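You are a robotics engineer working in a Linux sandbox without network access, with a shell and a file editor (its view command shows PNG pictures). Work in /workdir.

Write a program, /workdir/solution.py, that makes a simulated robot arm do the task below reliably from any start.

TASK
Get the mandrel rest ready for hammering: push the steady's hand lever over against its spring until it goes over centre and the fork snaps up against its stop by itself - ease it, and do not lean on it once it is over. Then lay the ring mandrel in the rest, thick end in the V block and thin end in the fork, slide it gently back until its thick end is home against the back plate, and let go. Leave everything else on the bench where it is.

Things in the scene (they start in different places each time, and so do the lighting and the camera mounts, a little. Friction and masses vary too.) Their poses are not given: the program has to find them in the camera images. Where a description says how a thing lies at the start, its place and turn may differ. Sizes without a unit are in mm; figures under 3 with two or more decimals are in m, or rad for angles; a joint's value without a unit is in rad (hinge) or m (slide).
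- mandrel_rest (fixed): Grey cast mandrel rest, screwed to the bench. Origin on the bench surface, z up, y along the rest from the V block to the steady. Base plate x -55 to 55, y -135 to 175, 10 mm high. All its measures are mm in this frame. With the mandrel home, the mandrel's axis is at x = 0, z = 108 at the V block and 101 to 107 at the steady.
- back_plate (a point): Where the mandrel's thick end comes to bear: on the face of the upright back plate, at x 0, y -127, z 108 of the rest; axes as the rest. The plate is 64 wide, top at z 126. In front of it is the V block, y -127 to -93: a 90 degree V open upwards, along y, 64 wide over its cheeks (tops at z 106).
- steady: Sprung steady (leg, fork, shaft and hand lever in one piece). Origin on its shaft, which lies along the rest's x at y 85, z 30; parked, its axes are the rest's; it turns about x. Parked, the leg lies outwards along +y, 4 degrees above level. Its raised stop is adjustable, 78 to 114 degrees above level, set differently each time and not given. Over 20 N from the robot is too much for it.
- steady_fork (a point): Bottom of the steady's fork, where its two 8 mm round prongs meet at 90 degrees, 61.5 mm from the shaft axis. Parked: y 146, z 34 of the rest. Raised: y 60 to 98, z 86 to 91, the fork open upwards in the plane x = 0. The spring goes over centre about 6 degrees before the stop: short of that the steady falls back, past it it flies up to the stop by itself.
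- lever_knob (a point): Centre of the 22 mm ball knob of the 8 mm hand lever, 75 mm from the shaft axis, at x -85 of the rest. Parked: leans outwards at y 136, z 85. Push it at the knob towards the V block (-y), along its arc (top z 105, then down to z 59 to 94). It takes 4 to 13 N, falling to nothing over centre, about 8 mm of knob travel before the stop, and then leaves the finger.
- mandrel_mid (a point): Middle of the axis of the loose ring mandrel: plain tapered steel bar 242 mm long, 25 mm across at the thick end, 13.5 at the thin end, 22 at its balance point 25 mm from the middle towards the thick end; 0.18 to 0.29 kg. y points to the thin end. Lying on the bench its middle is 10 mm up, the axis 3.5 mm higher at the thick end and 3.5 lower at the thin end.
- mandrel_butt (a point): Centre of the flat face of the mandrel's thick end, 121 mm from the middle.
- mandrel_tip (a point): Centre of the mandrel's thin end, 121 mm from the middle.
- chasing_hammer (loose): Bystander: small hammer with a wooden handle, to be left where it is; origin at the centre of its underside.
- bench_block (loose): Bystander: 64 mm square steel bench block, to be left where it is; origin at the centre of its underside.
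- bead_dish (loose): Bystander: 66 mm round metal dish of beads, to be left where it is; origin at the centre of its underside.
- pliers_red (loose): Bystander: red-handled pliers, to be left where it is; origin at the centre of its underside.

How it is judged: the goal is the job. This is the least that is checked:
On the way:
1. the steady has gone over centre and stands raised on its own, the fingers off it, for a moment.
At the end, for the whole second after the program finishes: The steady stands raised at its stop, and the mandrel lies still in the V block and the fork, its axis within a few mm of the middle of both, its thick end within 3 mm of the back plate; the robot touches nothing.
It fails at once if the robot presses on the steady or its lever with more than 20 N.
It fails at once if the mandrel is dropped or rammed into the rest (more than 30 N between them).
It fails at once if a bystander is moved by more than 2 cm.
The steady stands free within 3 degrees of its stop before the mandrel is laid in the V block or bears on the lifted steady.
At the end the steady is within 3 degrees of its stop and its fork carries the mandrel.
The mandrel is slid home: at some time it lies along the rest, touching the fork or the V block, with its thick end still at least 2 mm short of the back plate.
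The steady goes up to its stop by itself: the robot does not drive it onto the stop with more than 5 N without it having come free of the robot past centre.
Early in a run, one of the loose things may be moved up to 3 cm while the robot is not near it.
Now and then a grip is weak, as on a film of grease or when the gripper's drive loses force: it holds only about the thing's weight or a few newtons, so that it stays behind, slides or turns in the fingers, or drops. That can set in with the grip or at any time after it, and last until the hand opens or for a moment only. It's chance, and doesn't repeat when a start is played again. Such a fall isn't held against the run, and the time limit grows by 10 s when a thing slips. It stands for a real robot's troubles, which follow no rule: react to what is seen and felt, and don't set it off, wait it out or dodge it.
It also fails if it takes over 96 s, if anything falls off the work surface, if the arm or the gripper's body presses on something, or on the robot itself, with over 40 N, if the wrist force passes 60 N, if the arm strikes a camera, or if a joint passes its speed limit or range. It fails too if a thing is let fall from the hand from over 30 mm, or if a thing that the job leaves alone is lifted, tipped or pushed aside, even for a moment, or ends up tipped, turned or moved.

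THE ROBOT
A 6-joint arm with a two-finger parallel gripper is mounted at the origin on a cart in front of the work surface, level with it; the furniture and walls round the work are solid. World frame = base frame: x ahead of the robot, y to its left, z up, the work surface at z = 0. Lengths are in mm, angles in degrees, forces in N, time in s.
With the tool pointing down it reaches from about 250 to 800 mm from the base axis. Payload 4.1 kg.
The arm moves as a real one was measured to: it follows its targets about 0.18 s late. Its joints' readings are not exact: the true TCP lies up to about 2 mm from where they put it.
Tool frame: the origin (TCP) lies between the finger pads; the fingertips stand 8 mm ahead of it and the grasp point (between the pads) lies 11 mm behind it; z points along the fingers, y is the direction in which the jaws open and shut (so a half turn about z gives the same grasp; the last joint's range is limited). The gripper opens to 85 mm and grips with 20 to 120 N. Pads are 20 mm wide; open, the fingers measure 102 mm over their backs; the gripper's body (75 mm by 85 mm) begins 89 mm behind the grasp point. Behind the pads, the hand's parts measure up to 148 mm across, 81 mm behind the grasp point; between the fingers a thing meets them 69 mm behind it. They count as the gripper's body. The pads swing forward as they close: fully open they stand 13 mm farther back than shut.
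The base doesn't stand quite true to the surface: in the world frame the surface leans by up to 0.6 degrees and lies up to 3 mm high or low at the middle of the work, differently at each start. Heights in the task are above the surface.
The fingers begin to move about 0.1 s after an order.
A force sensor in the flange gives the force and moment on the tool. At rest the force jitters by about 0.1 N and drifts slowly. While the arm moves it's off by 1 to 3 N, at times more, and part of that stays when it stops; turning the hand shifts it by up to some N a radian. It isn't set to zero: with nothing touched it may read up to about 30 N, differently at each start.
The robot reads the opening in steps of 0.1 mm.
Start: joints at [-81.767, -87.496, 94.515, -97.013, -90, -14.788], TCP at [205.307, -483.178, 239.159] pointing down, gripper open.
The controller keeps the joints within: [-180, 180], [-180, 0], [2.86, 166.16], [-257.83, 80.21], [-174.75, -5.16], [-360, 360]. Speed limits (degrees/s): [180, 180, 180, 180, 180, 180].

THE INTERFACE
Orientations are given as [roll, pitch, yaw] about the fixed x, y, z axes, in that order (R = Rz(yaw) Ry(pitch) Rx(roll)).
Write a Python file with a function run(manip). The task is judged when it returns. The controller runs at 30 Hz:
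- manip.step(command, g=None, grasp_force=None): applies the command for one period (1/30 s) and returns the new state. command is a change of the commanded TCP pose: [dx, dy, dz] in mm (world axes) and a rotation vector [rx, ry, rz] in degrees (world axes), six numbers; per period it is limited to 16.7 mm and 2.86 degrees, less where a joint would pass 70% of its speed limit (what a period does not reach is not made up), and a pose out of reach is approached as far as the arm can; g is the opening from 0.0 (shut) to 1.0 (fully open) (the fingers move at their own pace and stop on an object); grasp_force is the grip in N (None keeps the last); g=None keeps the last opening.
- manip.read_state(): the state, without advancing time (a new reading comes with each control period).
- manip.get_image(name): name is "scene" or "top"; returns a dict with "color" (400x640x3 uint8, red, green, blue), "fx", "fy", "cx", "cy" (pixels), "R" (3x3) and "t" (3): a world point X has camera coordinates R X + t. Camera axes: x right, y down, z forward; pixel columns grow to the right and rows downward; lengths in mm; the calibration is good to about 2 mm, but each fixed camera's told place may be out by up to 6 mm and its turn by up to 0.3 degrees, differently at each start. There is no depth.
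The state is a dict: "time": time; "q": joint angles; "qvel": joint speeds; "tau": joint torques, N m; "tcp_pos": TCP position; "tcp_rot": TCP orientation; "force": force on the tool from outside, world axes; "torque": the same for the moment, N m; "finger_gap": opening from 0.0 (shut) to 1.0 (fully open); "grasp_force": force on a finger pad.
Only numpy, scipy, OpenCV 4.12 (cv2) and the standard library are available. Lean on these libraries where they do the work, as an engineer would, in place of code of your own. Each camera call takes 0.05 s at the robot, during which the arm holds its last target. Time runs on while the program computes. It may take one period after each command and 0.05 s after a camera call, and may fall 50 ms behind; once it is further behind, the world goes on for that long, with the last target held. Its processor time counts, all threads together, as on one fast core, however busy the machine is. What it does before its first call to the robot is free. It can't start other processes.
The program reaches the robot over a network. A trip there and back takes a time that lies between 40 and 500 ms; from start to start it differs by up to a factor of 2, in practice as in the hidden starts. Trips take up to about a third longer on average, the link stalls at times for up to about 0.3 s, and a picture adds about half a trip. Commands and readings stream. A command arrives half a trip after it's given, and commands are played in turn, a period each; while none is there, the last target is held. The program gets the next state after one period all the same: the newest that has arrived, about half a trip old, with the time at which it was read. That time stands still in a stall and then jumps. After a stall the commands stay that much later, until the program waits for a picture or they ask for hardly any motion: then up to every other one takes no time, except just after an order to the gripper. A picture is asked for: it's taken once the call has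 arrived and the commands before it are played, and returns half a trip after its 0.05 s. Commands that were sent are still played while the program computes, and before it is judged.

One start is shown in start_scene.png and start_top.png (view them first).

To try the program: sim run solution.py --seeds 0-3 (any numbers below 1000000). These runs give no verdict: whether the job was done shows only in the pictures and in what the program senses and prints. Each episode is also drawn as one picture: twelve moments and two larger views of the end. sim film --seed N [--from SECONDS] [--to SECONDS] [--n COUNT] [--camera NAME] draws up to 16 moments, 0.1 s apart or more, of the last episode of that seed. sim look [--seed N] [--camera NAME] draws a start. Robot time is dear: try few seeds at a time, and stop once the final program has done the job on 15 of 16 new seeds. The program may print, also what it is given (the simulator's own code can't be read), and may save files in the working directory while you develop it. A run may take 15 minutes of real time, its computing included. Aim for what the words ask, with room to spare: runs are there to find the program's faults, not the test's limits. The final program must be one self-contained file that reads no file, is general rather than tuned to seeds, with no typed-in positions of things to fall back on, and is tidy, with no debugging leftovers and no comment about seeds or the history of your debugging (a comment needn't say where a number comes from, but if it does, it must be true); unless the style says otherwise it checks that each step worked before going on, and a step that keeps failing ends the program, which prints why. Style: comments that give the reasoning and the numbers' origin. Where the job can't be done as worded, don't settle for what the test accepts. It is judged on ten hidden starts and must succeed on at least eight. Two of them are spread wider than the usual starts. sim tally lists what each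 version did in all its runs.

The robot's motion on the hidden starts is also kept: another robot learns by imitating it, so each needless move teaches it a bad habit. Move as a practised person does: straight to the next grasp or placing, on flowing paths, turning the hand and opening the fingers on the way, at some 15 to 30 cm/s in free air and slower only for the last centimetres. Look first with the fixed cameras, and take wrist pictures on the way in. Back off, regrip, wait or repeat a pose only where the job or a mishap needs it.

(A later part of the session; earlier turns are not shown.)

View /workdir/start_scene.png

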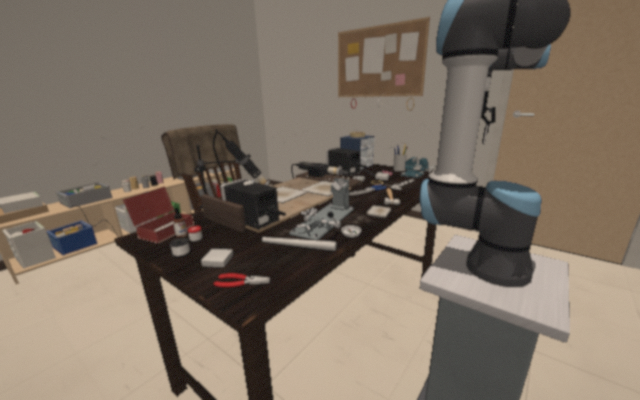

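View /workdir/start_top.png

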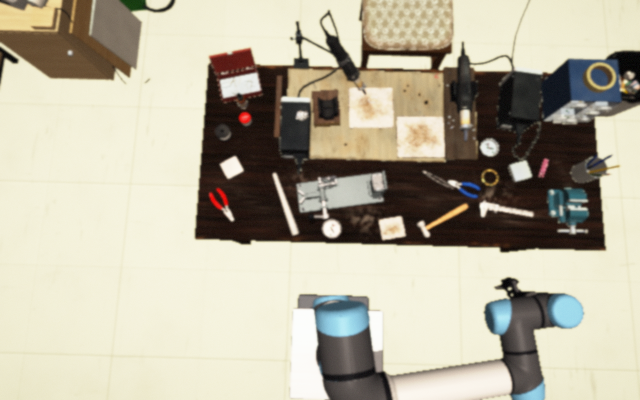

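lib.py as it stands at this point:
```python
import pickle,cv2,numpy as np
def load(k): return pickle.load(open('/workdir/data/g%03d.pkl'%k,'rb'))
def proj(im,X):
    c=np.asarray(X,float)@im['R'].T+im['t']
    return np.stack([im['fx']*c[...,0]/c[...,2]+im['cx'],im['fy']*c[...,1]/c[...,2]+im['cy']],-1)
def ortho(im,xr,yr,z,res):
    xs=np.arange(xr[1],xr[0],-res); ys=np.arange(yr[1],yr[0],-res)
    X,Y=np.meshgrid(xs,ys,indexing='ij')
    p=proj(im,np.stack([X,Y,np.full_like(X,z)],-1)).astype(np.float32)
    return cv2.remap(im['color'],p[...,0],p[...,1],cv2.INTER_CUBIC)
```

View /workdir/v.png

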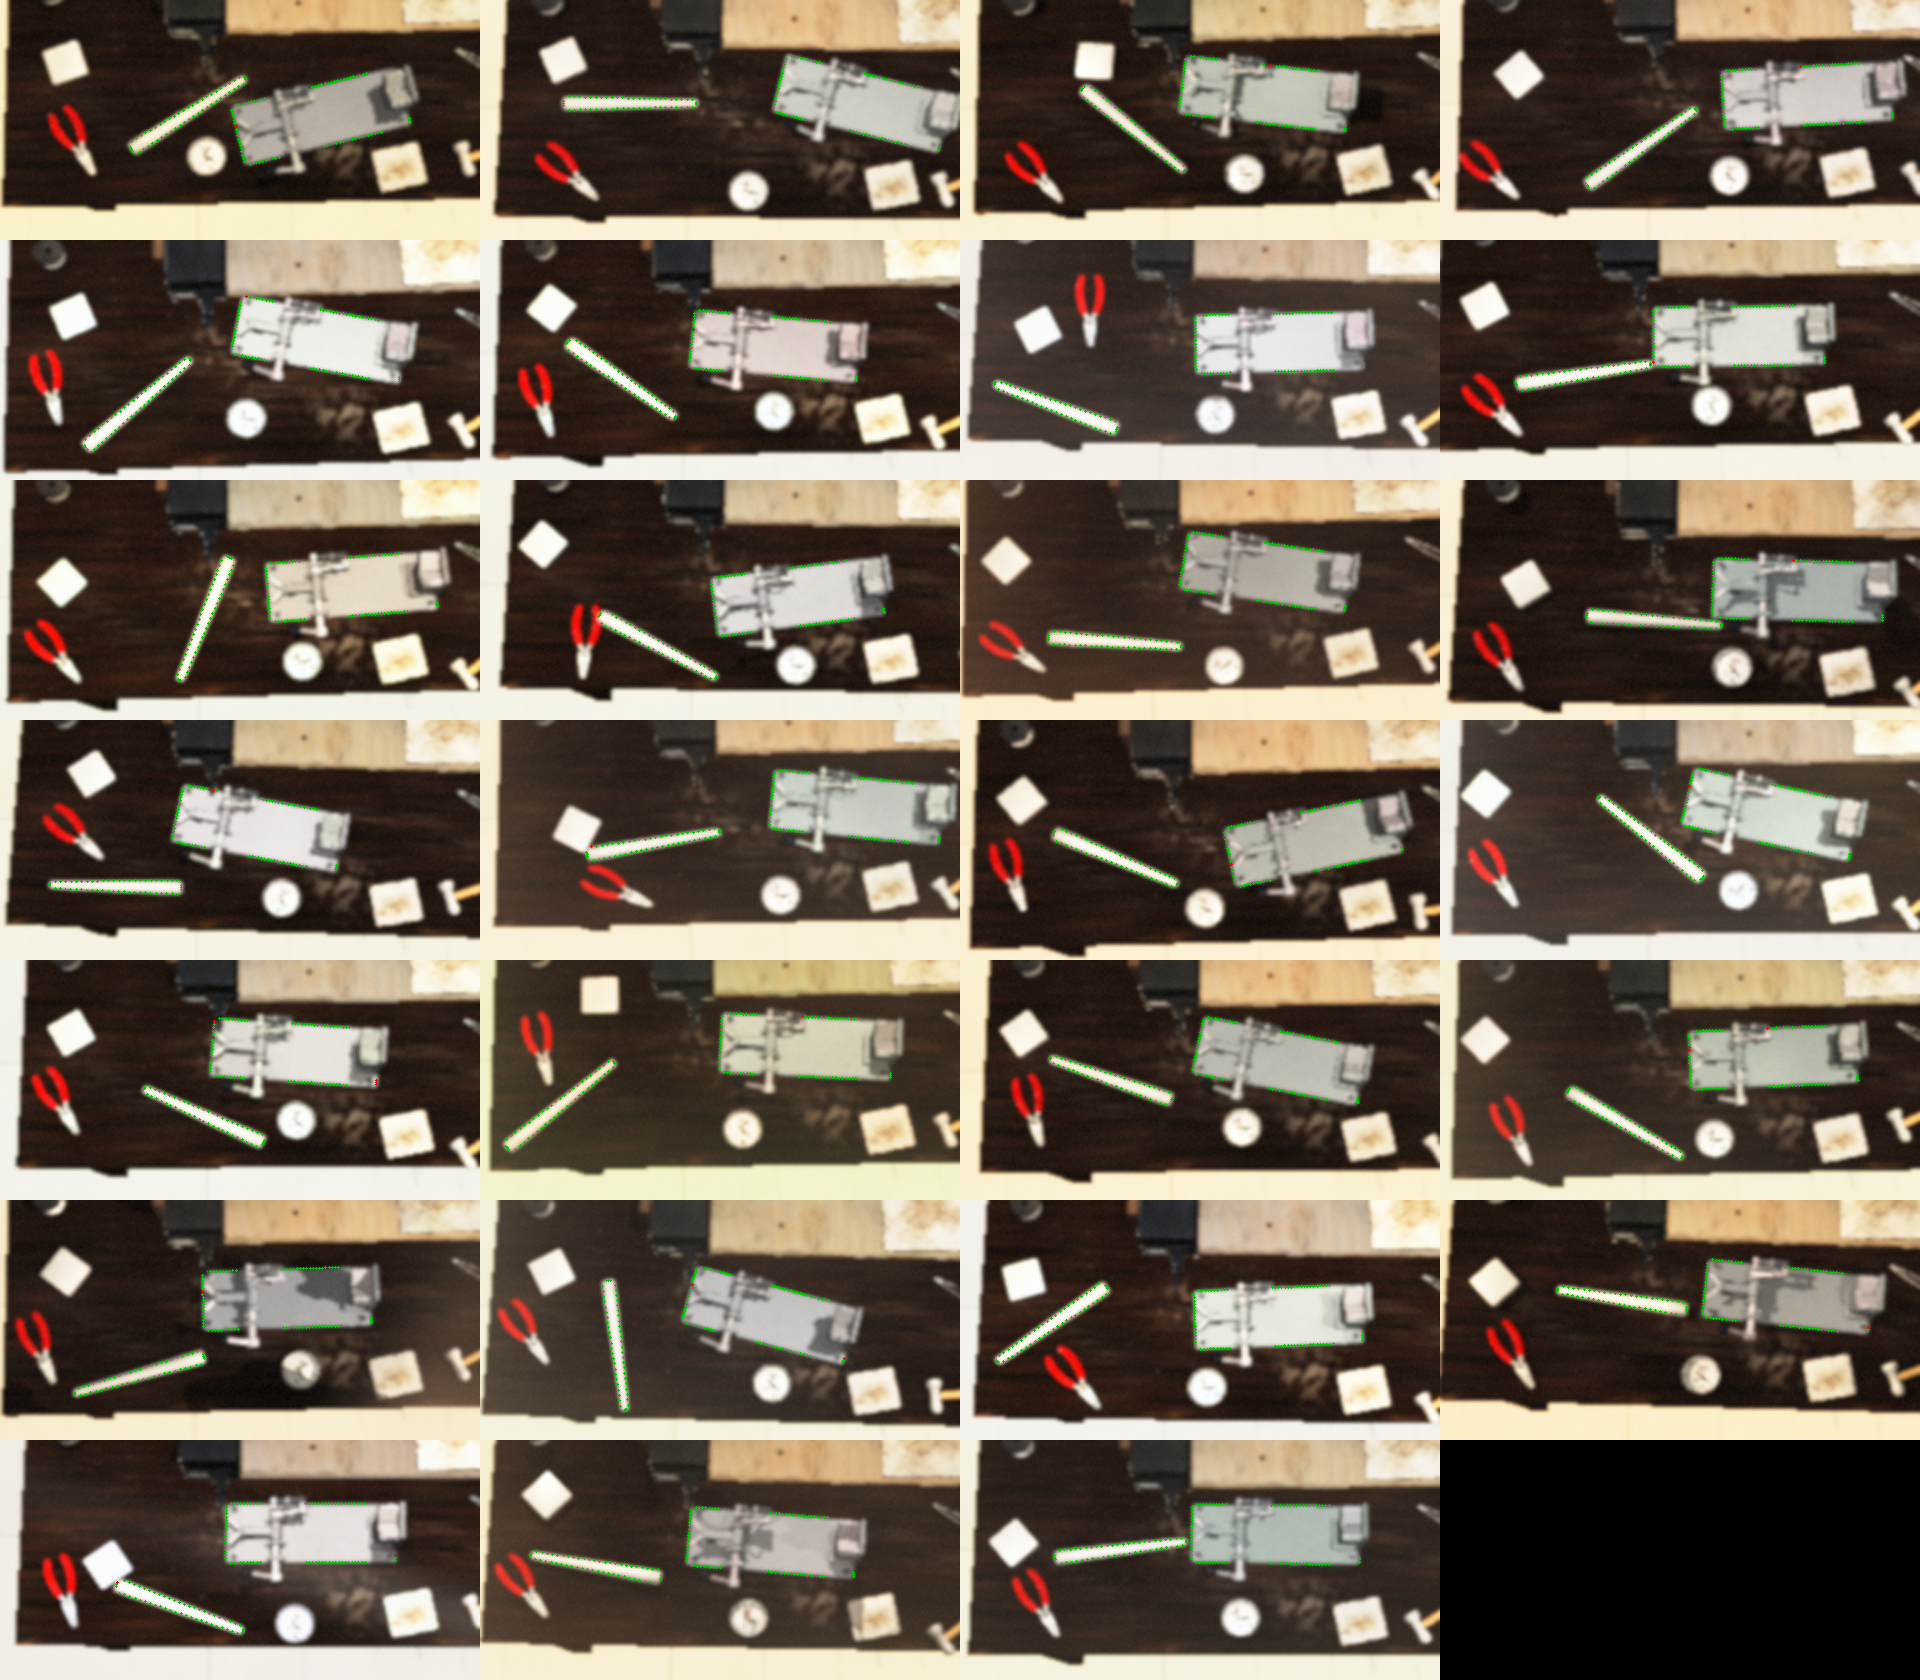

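```bash
cd /workdir; cat > exp1_body.py <<'E'
import pickle
R0=np.array([[0,1,0],[1,0,0],[0,0,-1.]])
def Rof(p): return rot_z(p[3])@rot_x(p[4])@R0
class A:
    def __init__(s,m):
        s.m=m; s.st=m.read_state(); s.R=Rotation.from_euler('xyz',s.st['tcp_rot'],degrees=True).as_matrix()
        s.p=np.r_[s.st['tcp_pos'],s.st['tcp_rot'][2]*DEG-np.pi/2,0]; s.log=[]; s.tag=''; s.pics=[]; s.v=0
    def to(s,p,g=None,f=None):
        R=Rof(p); c=np.r_[p[:3]-s.p[:3],Rotation.from_matrix(R@s.R.T).as_rotvec(degrees=True)]
        s.st=s.m.step(c,g,f); s.p=np.array(p); s.R=R; s.log.append((s.tag,s.v,s.p,s.st))
    def move(s,p,T,g=None,f=None):
        a=s.p.copy(); n=int(T*30)
        for i in range(1,n+1):
            u=i/n; s.to(a+(np.array(p)-a)*(3*u*u-2*u**3),g,f)
    def wait(s,T):
        for i in range(int(T*30)): s.to(s.p)
    def pic(s):
        s.pics.append((s.tag,s.st,s.m.get_image('top'),s.m.get_image('scene')))
def run(m):
    a=A(m); a.pic(); im=a.pics[0][2]; cam=Camera(im); rest=find_rest(cam,im['color']); man=find_mandrel(cam,im['color'])
    def lp(phi,dz=0):
        lean=np.clip((phi-70*DEG)*35/38,-15*DEG,35*DEG)
        k=np.array([-85,85+75*np.cos(phi),30+75*np.sin(phi)+dz])
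        k=k+rot_x(lean)@[0,21,-2]
        return np.r_[place(rest,k),rest[2]-np.pi,-lean]
    try:
        a.tag='go'; p=lp(40*DEG,80); p[4]=0; a.move(p,3.2,0.03,20); a.wait(.6); a.pic()
        a.move(lp(40*DEG,80),.7); a.wait(.7)
        for dz in (80,0):
            a.tag='arc%d'%dz; phi=37*DEG; a.v=phi
            a.move(lp(phi,dz),1.5 if dz==0 else .3); a.wait(.6)
            if dz==0:a.pic()
            lo=99
            while phi<160*DEG:
                phi+=(10 if phi<52*DEG else 25 if phi<105*DEG else 6)/75/30; a.v=phi; a.to(lp(phi,dz))
                t=rot_z(rest[2])@[0,-np.sin(phi),np.cos(phi)]; F=-a.st['force']@t
                if dz==80 and phi>135*DEG: break
                if dz==0 and phi>112*DEG:
                    lo=min(lo,F)
                    if F>lo+3: break
            a.tag+='e'
            if dz==0: a.move(lp(phi-4*DEG),.3)
            a.wait(.7)
            if dz==80: a.move(lp(37*DEG,80),1.6)
        a.pic(); a.tag='away'
        p=a.p+[0,20,70,0,0]; p[4]=0; a.move(p,1.2); a.wait(.5); a.pic()
        yaw=a.p[3]+wrap(2*(man[2]-a.p[3]))/2
        g=place(man,[0,-25,60]); a.move(np.r_[g,yaw,0],2,.6); a.move(np.r_[g[:2],14,yaw,0],.7); a.wait(.6); a.pic()
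        a.tag='touch'; f0=a.st['force'][2]
        while a.st['force'][2]-f0<4 and a.p[2]>-10: a.to(a.p-[0,0,6/30,0,0])
        a.wait(.5); a.move(a.p+[0,0,7,0,0],.4); a.tag='close'; a.to(a.p,0,40); a.wait(1.2); a.pic()
        a.tag='lift'; a.move(a.p+[0,0,150,0,0],1.2); a.wait(.8); a.pic()
        a.move(np.r_[place(rest,[0,-20,140]),yaw+wrap(rest[2]-man[2]),0],2.5); a.wait(.7); a.pic()
    finally:
        pickle.dump((rest,man,a.log,a.pics),open('/workdir/data/e1.pkl','wb'))
E
cat p_head.py p_vis.py exp1_body.py > exp1.py; sim run exp1.py --seeds 12; ls pics | grep -v look; python3 -c "import matplotlib"
```

```text
seed 12: stopped at 39.34 s: the force at the wrist passed 60 N (39.34 s)
  peaks (forces smoothed over 0.04 s; joint_speed as a share of its limit): {'wrist_N': 61.26, 'joint_speed': 0.39}
seed 12 drawn, picture: /workdir/pics/film_28_12.png
1 run
film_28_12.png
part_0_3.png
Traceback (most recent call last):
  File "<string>", line 1, in <module>
    import matplotlib
ModuleNotFoundError: No module named 'matplotlib'
```

View /workdir/pics/film_28_12.png

```bash
cd /workdir; ls -la data/e1.pkl; cat >> lib.py <<'E'
def plot(panels,fn='v.png',W=1700,H=260):
    out=[]
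    cols=[(0,0,220),(0,150,0),(220,0,0),(0,0,0),(200,0,200),(0,160,200)]
    for title,x,ys in panels:
        im=np.full((H,W,3),255,np.uint8); ys=np.array(ys,float); x=np.array(x,float)
        if ys.ndim==1: ys=ys[:,None]
        lo,hi=np.nanmin(ys),np.nanmax(ys)+1e-6
        fx=lambda v:60+(v-x.min())/(np.ptp(x)+1e-9)*(W-70); fy=lambda v:H-22-(v-lo)/(hi-lo)*(H-40)
        def ticks(a,b,n):
            s=10**np.floor(np.log10((b-a)/n)); s*=[k for k in (1,2,5,10) if (b-a)/(s*k)<=n*1.5][0]
            return np.arange(np.ceil(a/s)*s,b,s)
        for v in ticks(lo,hi,7): cv2.line(im,(60,int(fy(v))),(W,int(fy(v))),(225,)*3); cv2.putText(im,'%g'%round(v,4),(2,int(fy(v))+4),0,.4,(0,0,0))
        for v in ticks(x.min(),x.max(),22): cv2.line(im,(int(fx(v)),0),(int(fx(v)),H-20),(225,)*3); cv2.putText(im,'%g'%round(v,4),(int(fx(v))-8,H-6),0,.4,(0,0,0))
        for j in range(ys.shape[1]): cv2.polylines(im,[np.c_[fx(x),fy(ys[:,j])].astype(np.int32)],False,cols[j%6],1,cv2.LINE_AA)
        cv2.putText(im,title,(70,14),0,.5,(0,0,0)); out.append(im)
    cv2.imwrite(fn,np.vstack(out))
E
python3 - <<'E'
from lib import *
rest,man,log,pics=pickle.load(open('data/e1.pkl','rb'))
t=np.array([l[3]['time'] for l in log]); G=lambda k:np.array([l[3][k] for l in log])
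plot([('F',t,G('force')),('M',t,G('torque')),('phi',t,[l[1]*57.3 for l in log]),('qvel',t,G('qvel')),('cmd-pos',t,np.array([l[2][:3] for l in log])-G('tcp_pos')),('tau',t,G('tau')-G('tau')[200])])
E
```

View /workdir/v.png

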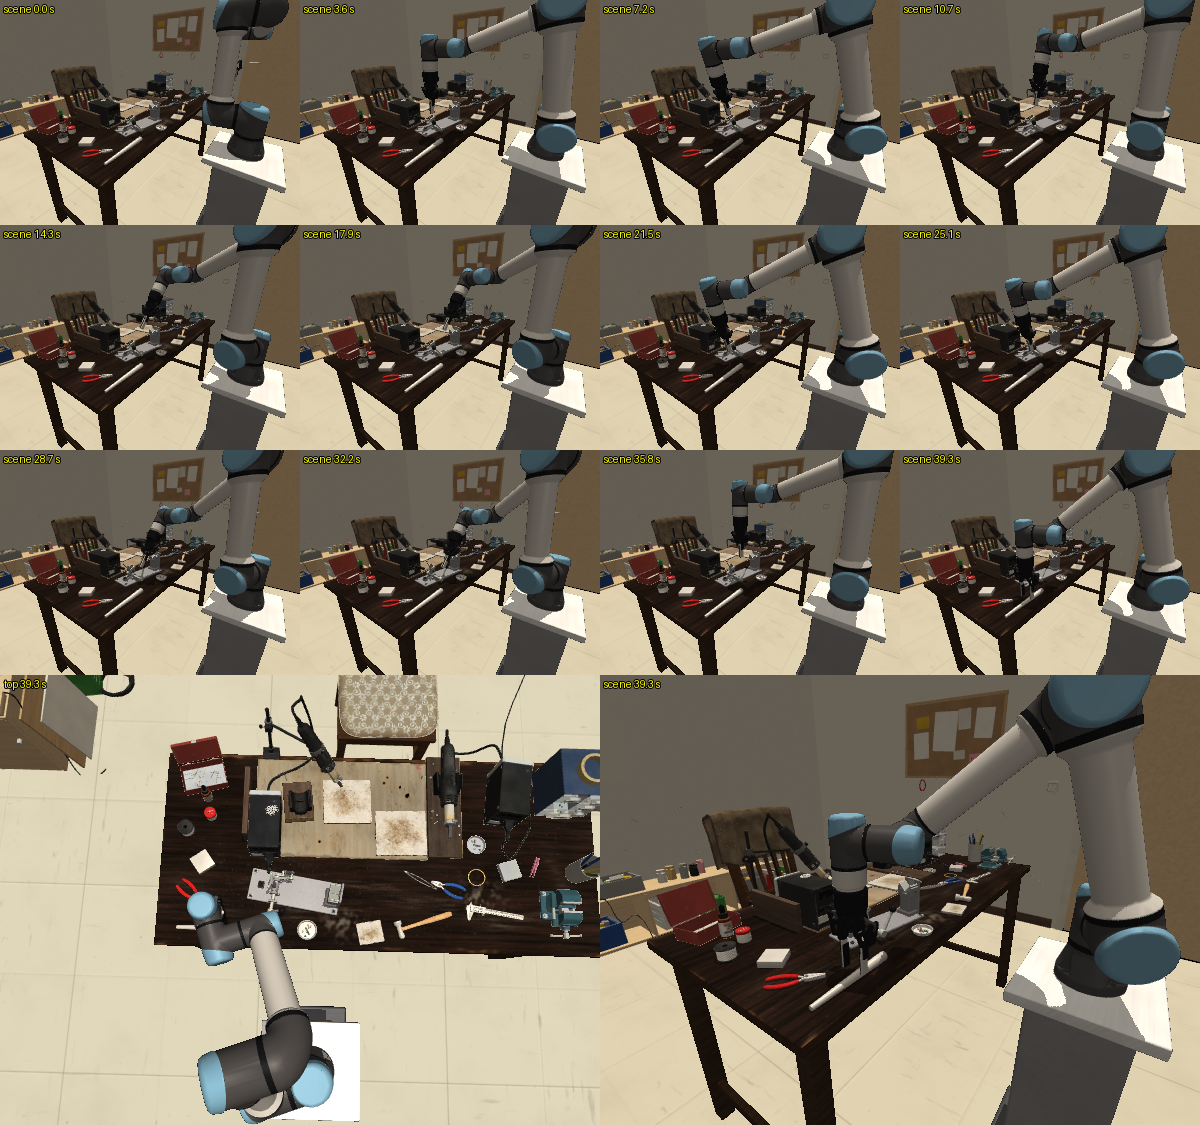

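```text
-rw-r--r-- 1 agent agent 8344960 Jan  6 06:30 data/e1.pkl
```

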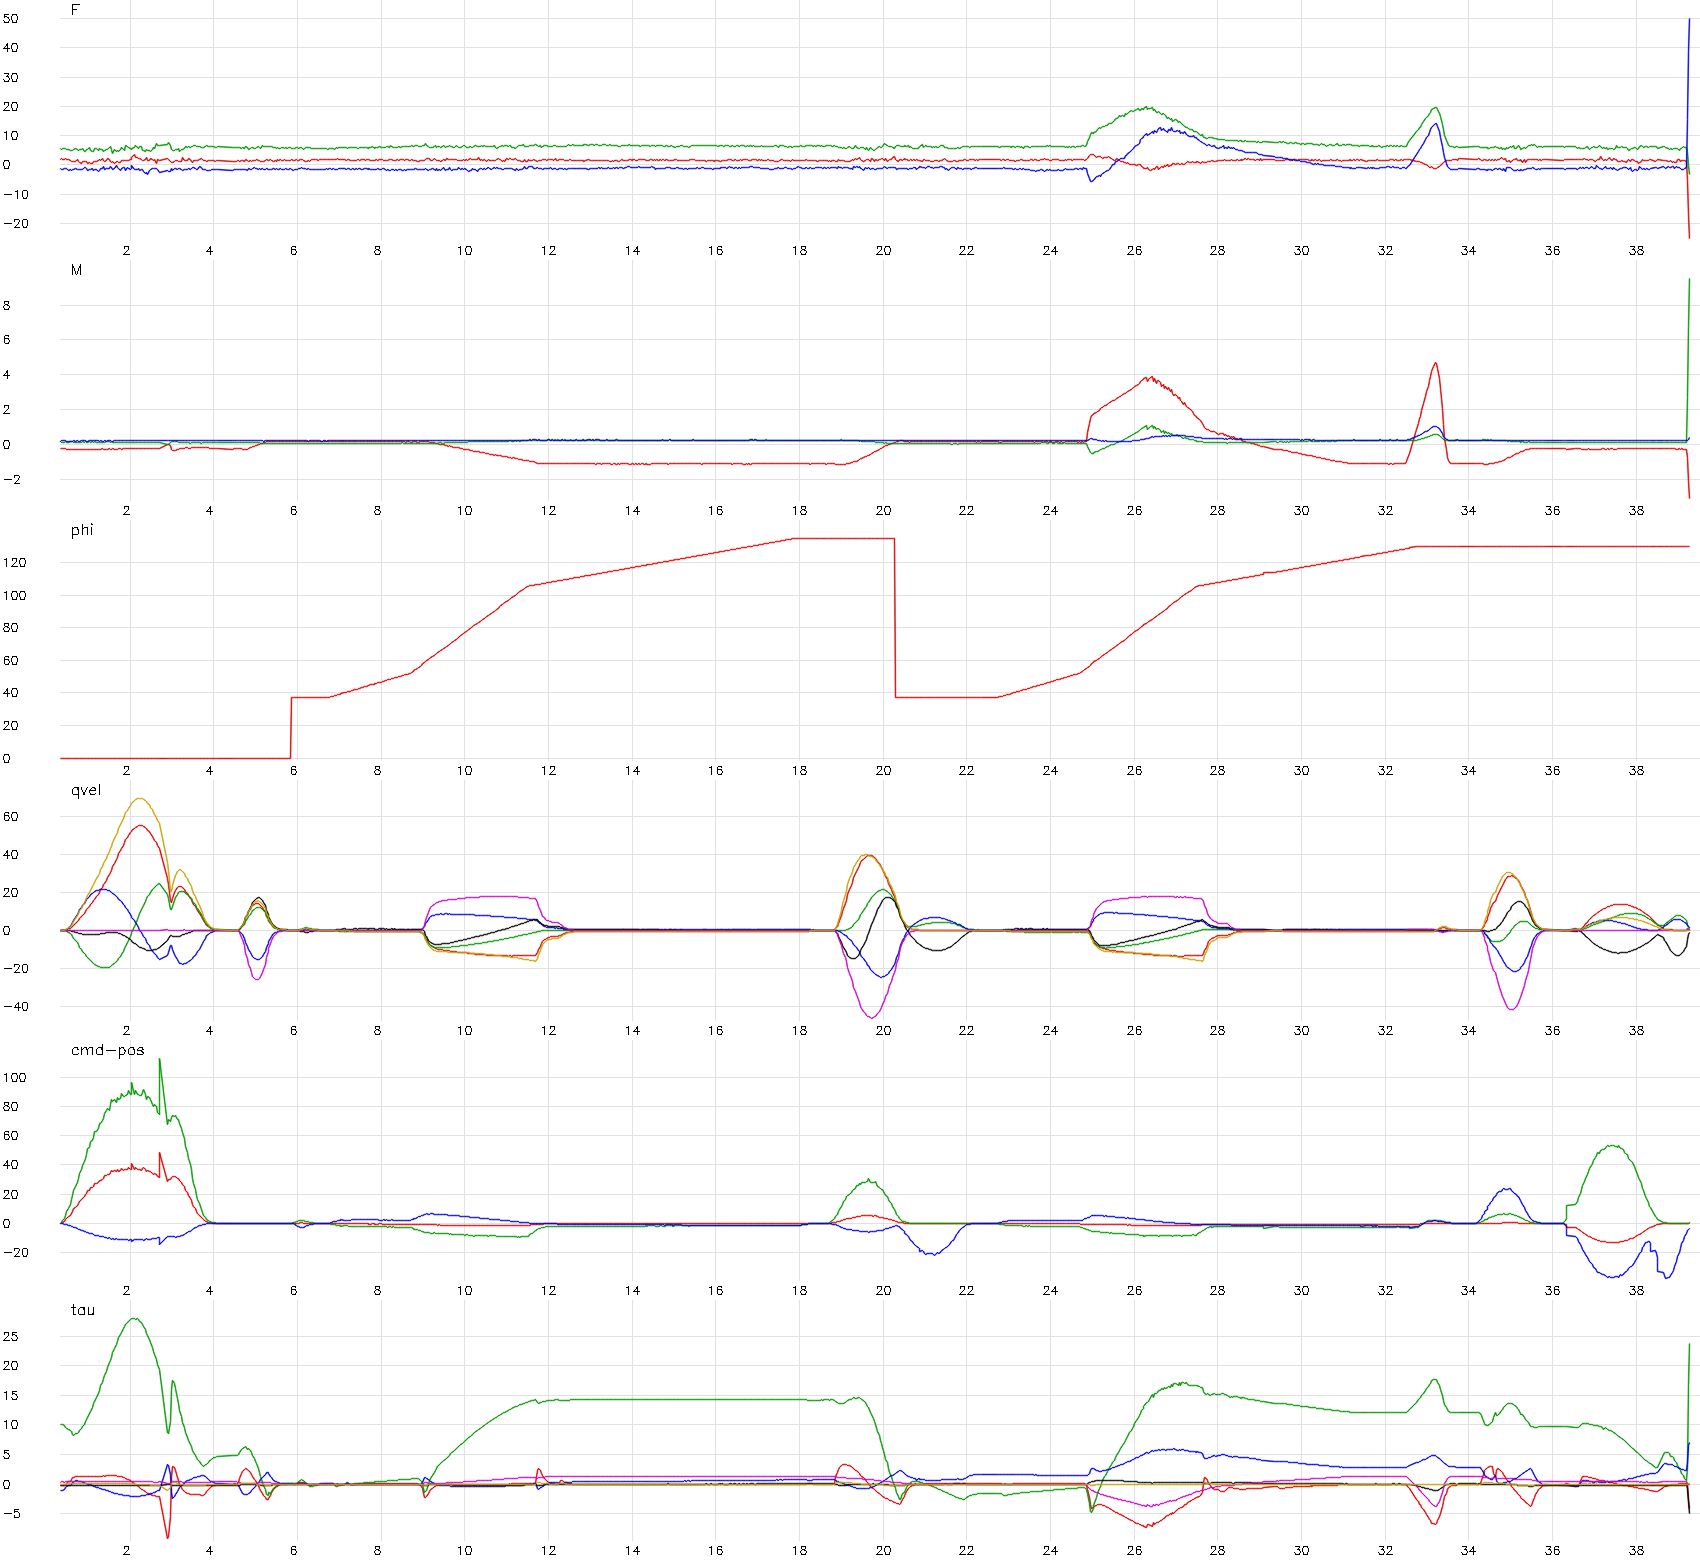

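```bash
cd /workdir; python3 - <<'E'
from lib import *
exec(open('p_head.py').read()+open('p_vis.py').read())
np.set_printoptions(precision=3,suppress=True,linewidth=200)
rest,man,log,pics=pickle.load(open('data/e1.pkl','rb'))
for tag,st,top,sc in pics: print(tag,st['time'],find_mandrel(Camera(top),top['color']))
t=np.array([l[3]['time'] for l in log]); G=lambda k:np.array([l[3][k] for l in log])
Rz=rot_z(rest[2]); F=G('force')@Rz; M=G('torque')@Rz; P=(G('tcp_pos')-[rest[0],rest[1],0])@Rz
a=(t>24)&(t<34); b=(t>28)&(t<32.6); c=(t>6)&(t<19)
print('noise slow',F[(t>13)&(t<17)].std(0),M[(t>13)&(t<17)].std(0)); print('rest',F[(t>22.2)&(t<22.7)].std(0),M[(t>22.2)&(t<22.7)].std(0));print('fast',F[(t>1)&(t<2.6)].std(0),M[(t>1)&(t<2.6)].std(0))
print(M[(t>13)&(t<17)].mean(0),M[(t>31.4)&(t<32.3)].mean(0))
F0=F[(t>24)&(t<24.6)].mean(0)
for i in np.where((t>24.6)&(t<33.6))[0][::6]: print('%.2f'%t[i],'%.1f'%(log[i][1]/DEG),P[i].round(1),(F[i]-F0).round(1),M[i],(log[i][2][:3]-G('tcp_pos')[i]).round(2))
for l in log[-8:]: print(l[3]['time'],l[3]['tcp_pos'],l[3]['force'])
plot([('F',t[a],F[a]-F0),('M',t[a],M[a]),('F',t[b],F[b]-F0),('M',t[b],M[b]),('Ffree',t[c],F[c]-F0),('Mfree',t[c&(t>12.5)],M[c&(t>12.5)]-M[c][-1])])
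E
```

View /workdir/v.png

```text
 0.0 [462.196 330.159  -0.   ]
go 4.1 [ 492.477 -391.423    0.328]
arc0 22.3583 [ 492.494 -391.54     0.328]
arc0e 33.7583 [449.383 339.708   0.004]
away 35.8333 [449.372 339.358   0.004]
noise slow [0.181 0.181 0.2  ] [0.009 0.008 0.008]
rest [0.051 0.041 0.085] [0.007 0.002 0.005]
fast [0.572 0.65  0.575] [0.023 0.012 0.01 ]
[-1.135  0.055  0.248] [-1.131  0.056  0.245]
24.62 51.5 [-85.  153.6  79.6] [ 0.1 -0.   0.5] [0.136 0.095 0.227] [-0.34 -2.09  1.74]
24.82 54.6 [-85.  152.   80.9] [-0.1  0.2  0.4] [0.137 0.082 0.229] [-0.6  -3.63  3.14]
25.02 58.4 [-85.2 150.   82.7] [ 1.2  4.9 -3.5] [ 1.793 -0.201  0.298] [-0.7  -5.42  5.36]
25.22 62.2 [-85.2 146.7  86.4] [-0.4  6.6 -1.7] [2.125 0.066 0.199] [-0.82 -6.07  5.32]
25.42 66.0 [-85.2 142.9  90.4] [-0.6  8.1  0.1] [2.377 0.321 0.177] [-0.9  -6.56  4.85]
25.62 69.8 [-85.2 138.8  94.2] [-1.4  9.7  3.1] [2.617 0.573 0.171] [-0.96 -6.86  4.15]
25.82 73.7 [-85.2 134.7  97.5] [-2.9 10.7  5. ] [2.876 0.847 0.173] [-1.07 -7.48  3.71]
26.02 77.5 [-85.2 130.3 100.7] [-3.7 11.7  7.8] [3.179 1.18  0.226] [-1.15 -7.9   3.09]
26.22 81.3 [-85.1 125.7 103.6] [-4.6 12.2 11.1] [3.528 1.549 0.298] [-1.24 -8.28  2.41]
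26.43 85.1 [-85.1 120.6 106.2] [-5.3 12.7 12.9] [3.691 1.734 0.435] [-1.31 -8.31  1.67]
26.62 88.9 [-84.9 115.4 108.2] [-4.3 10.8 14.4] [3.358 1.393 0.474] [-1.42 -8.3   1.15]
26.82 92.8 [-84.9 110.3 109.8] [-3.8  9.5 13.7] [3.091 1.201 0.512] [-1.54 -8.48  0.72]
27.02 96.6 [-84.8 104.6 111.2] [-2.7  8.6 13.5] [2.652 1.011 0.524] [-1.54 -8.15  0.22]
27.21 100.4 [-84.8  99.6 112. ] [-2.6  6.7 13. ] [2.289 0.799 0.507] [-1.63 -8.47 -0.13]
27.43 104.2 [-84.7  93.5 112.5] [-1.8  5.  11.8] [1.72  0.545 0.452] [-1.55 -7.84 -0.56]
27.62 106.1 [-84.8  87.9 112.6] [-1.2  3.9  9.2] [1.175 0.339 0.369] [-1.06 -4.95 -0.73]
27.82 107.0 [-84.7  84.  112.5] [-0.9  2.9  8.2] [0.695 0.233 0.341] [-0.7  -2.4  -0.67]
28.02 107.9 [-84.7  82.4 112.5] [-0.6  2.5  7.3] [0.554 0.202 0.329] [-0.66 -2.1  -0.73]
28.23 108.9 [-84.7  81.2 112.4] [-0.5  2.1  7.4] [0.435 0.156 0.303] [-0.64 -2.05 -1.01]
28.43 109.8 [-84.7  80.  112.1] [-0.4  2.   6.9] [0.298 0.176 0.313] [-0.61 -1.93 -1.11]
28.62 110.7 [-84.7  78.9 111.7] [-0.1  1.8  6.1] [0.153 0.137 0.284] [-0.59 -1.94 -1.13]
28.82 111.6 [-84.8  77.7 111.2] [-0.3  1.7  5.8] [0.044 0.139 0.298] [-0.55 -1.87 -1.1 ]
29.02 112.5 [-84.8  76.6 110.8] [0.1 1.6 5.2] [-0.122  0.114  0.284] [-0.52 -1.88 -1.08]
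29.08 113.4 [-84.8  76.2 110.6] [-0.3  1.9  4.9] [-0.144  0.12   0.279] [-0.63 -2.59 -1.39]
29.42 114.4 [-84.8  74.7 110. ] [-0.4  1.5  4.2] [-0.325  0.09   0.271] [-0.54 -2.25 -1.24]
29.61 115.3 [-84.8  74.2 109.8] [-0.1  1.3  4. ] [-0.364  0.074  0.268] [-0.63 -2.85 -1.53]
29.82 116.2 [-84.9  73.2 109.3] [-0.2  1.   3.4] [-0.463  0.073  0.271] [-0.61 -2.87 -1.57]
30.02 117.1 [-84.9  72.  108.7] [-0.1  0.9  2.8] [-0.578  0.081  0.262] [-0.57 -2.8  -1.55]
30.23 118.0 [-84.9  70.9 108.2] [-0.4  1.1  2.2] [-0.679  0.077  0.244] [-0.55 -2.77 -1.56]
30.43 118.9 [-84.9  69.8 107.6] [-0.1  0.5  1.9] [-0.769  0.066  0.241] [-0.52 -2.72 -1.56]
30.62 119.9 [-84.9  68.8 107. ] [-0.4  0.4  1.3] [-0.874  0.054  0.241] [-0.51 -2.73 -1.6 ]
30.82 120.8 [-85.   67.7 106.4] [-0.3  0.8  1. ] [-0.966  0.033  0.246] [-0.48 -2.69 -1.61]
31.02 121.7 [-85.   66.6 105.8] [-0.2  0.7  0.6] [-1.05   0.055  0.244] [-0.45 -2.66 -1.61]
31.22 122.6 [-85.   65.6 105.2] [-0.2  0.4  0.5] [-1.131  0.067  0.244] [-0.42 -2.62 -1.63]
31.42 123.5 [-85.   64.5 104.6] [-0.   0.2  0.8] [-1.135  0.065  0.247] [-0.41 -2.59 -1.65]
31.62 124.4 [-85.   63.5 104. ] [-0.2  0.1  0.4] [-1.127  0.057  0.231] [-0.41 -2.56 -1.7 ]
31.82 125.4 [-85.   62.5 103.3] [0.  0.  0.6] [-1.118  0.056  0.238] [-0.41 -2.53 -1.74]
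32.02 126.3 [-85.   61.5 102.6] [-0.3 -0.   0.8] [-1.138  0.049  0.23 ] [-0.4  -2.51 -1.78]
32.22 127.2 [-85.   60.5 102. ] [-0.2  0.2  0.9] [-1.129  0.059  0.243] [-0.39 -2.48 -1.82]
32.42 128.1 [-85.   59.5 101.3] [-0.1  0.1  0.7] [-1.123  0.048  0.243] [-0.39 -2.45 -1.87]
32.58 129.0 [-85.   58.8 100.8] [-0.2  1.9  1.6] [-0.541  0.143  0.302] [-0.45 -2.67 -2.1 ]
32.83 129.6 [-85.   58.2 100.3] [-1.6  6.3  7. ] [1.451 0.53  0.541] [-0.39 -2.14 -1.71]
33.02 129.6 [-84.9  57.7  99.9] [-3.9 10.2 11.9] [3.224 0.968 0.825] [0.22 1.75 1.34]
33.23 129.6 [-84.9  57.5  99.6] [-5.  12.6 15.7] [4.478 1.331 1.034] [0.28 2.18 1.71]
33.42 129.6 [-85.   58.6 100.5] [-1.   3.7  4.2] [0.287 0.308 0.378] [0.16 1.03 0.82]
39.05 [462.271 305.187  31.298] [ 1.306  5.593 -1.264]
39.0917 [462.241 305.183  27.736] [ 1.631  5.756 -1.564]
39.1167 [462.222 305.177  25.728] [ 1.514  6.166 -1.437]
39.15 [462.193 305.16   23.249] [ 1.529  5.995 -1.345]
39.1917 [462.166 305.15   20.607] [ 1.358  5.897 -0.874]
39.225 [462.167 305.177  18.934] [-5.359  4.225 15.675]
39.25 [462.02  305.241  18.162] [-16.977  -0.229  38.375]
39.2833 [461.761 305.289  17.595] [-24.964  -3.366  50.257]
```

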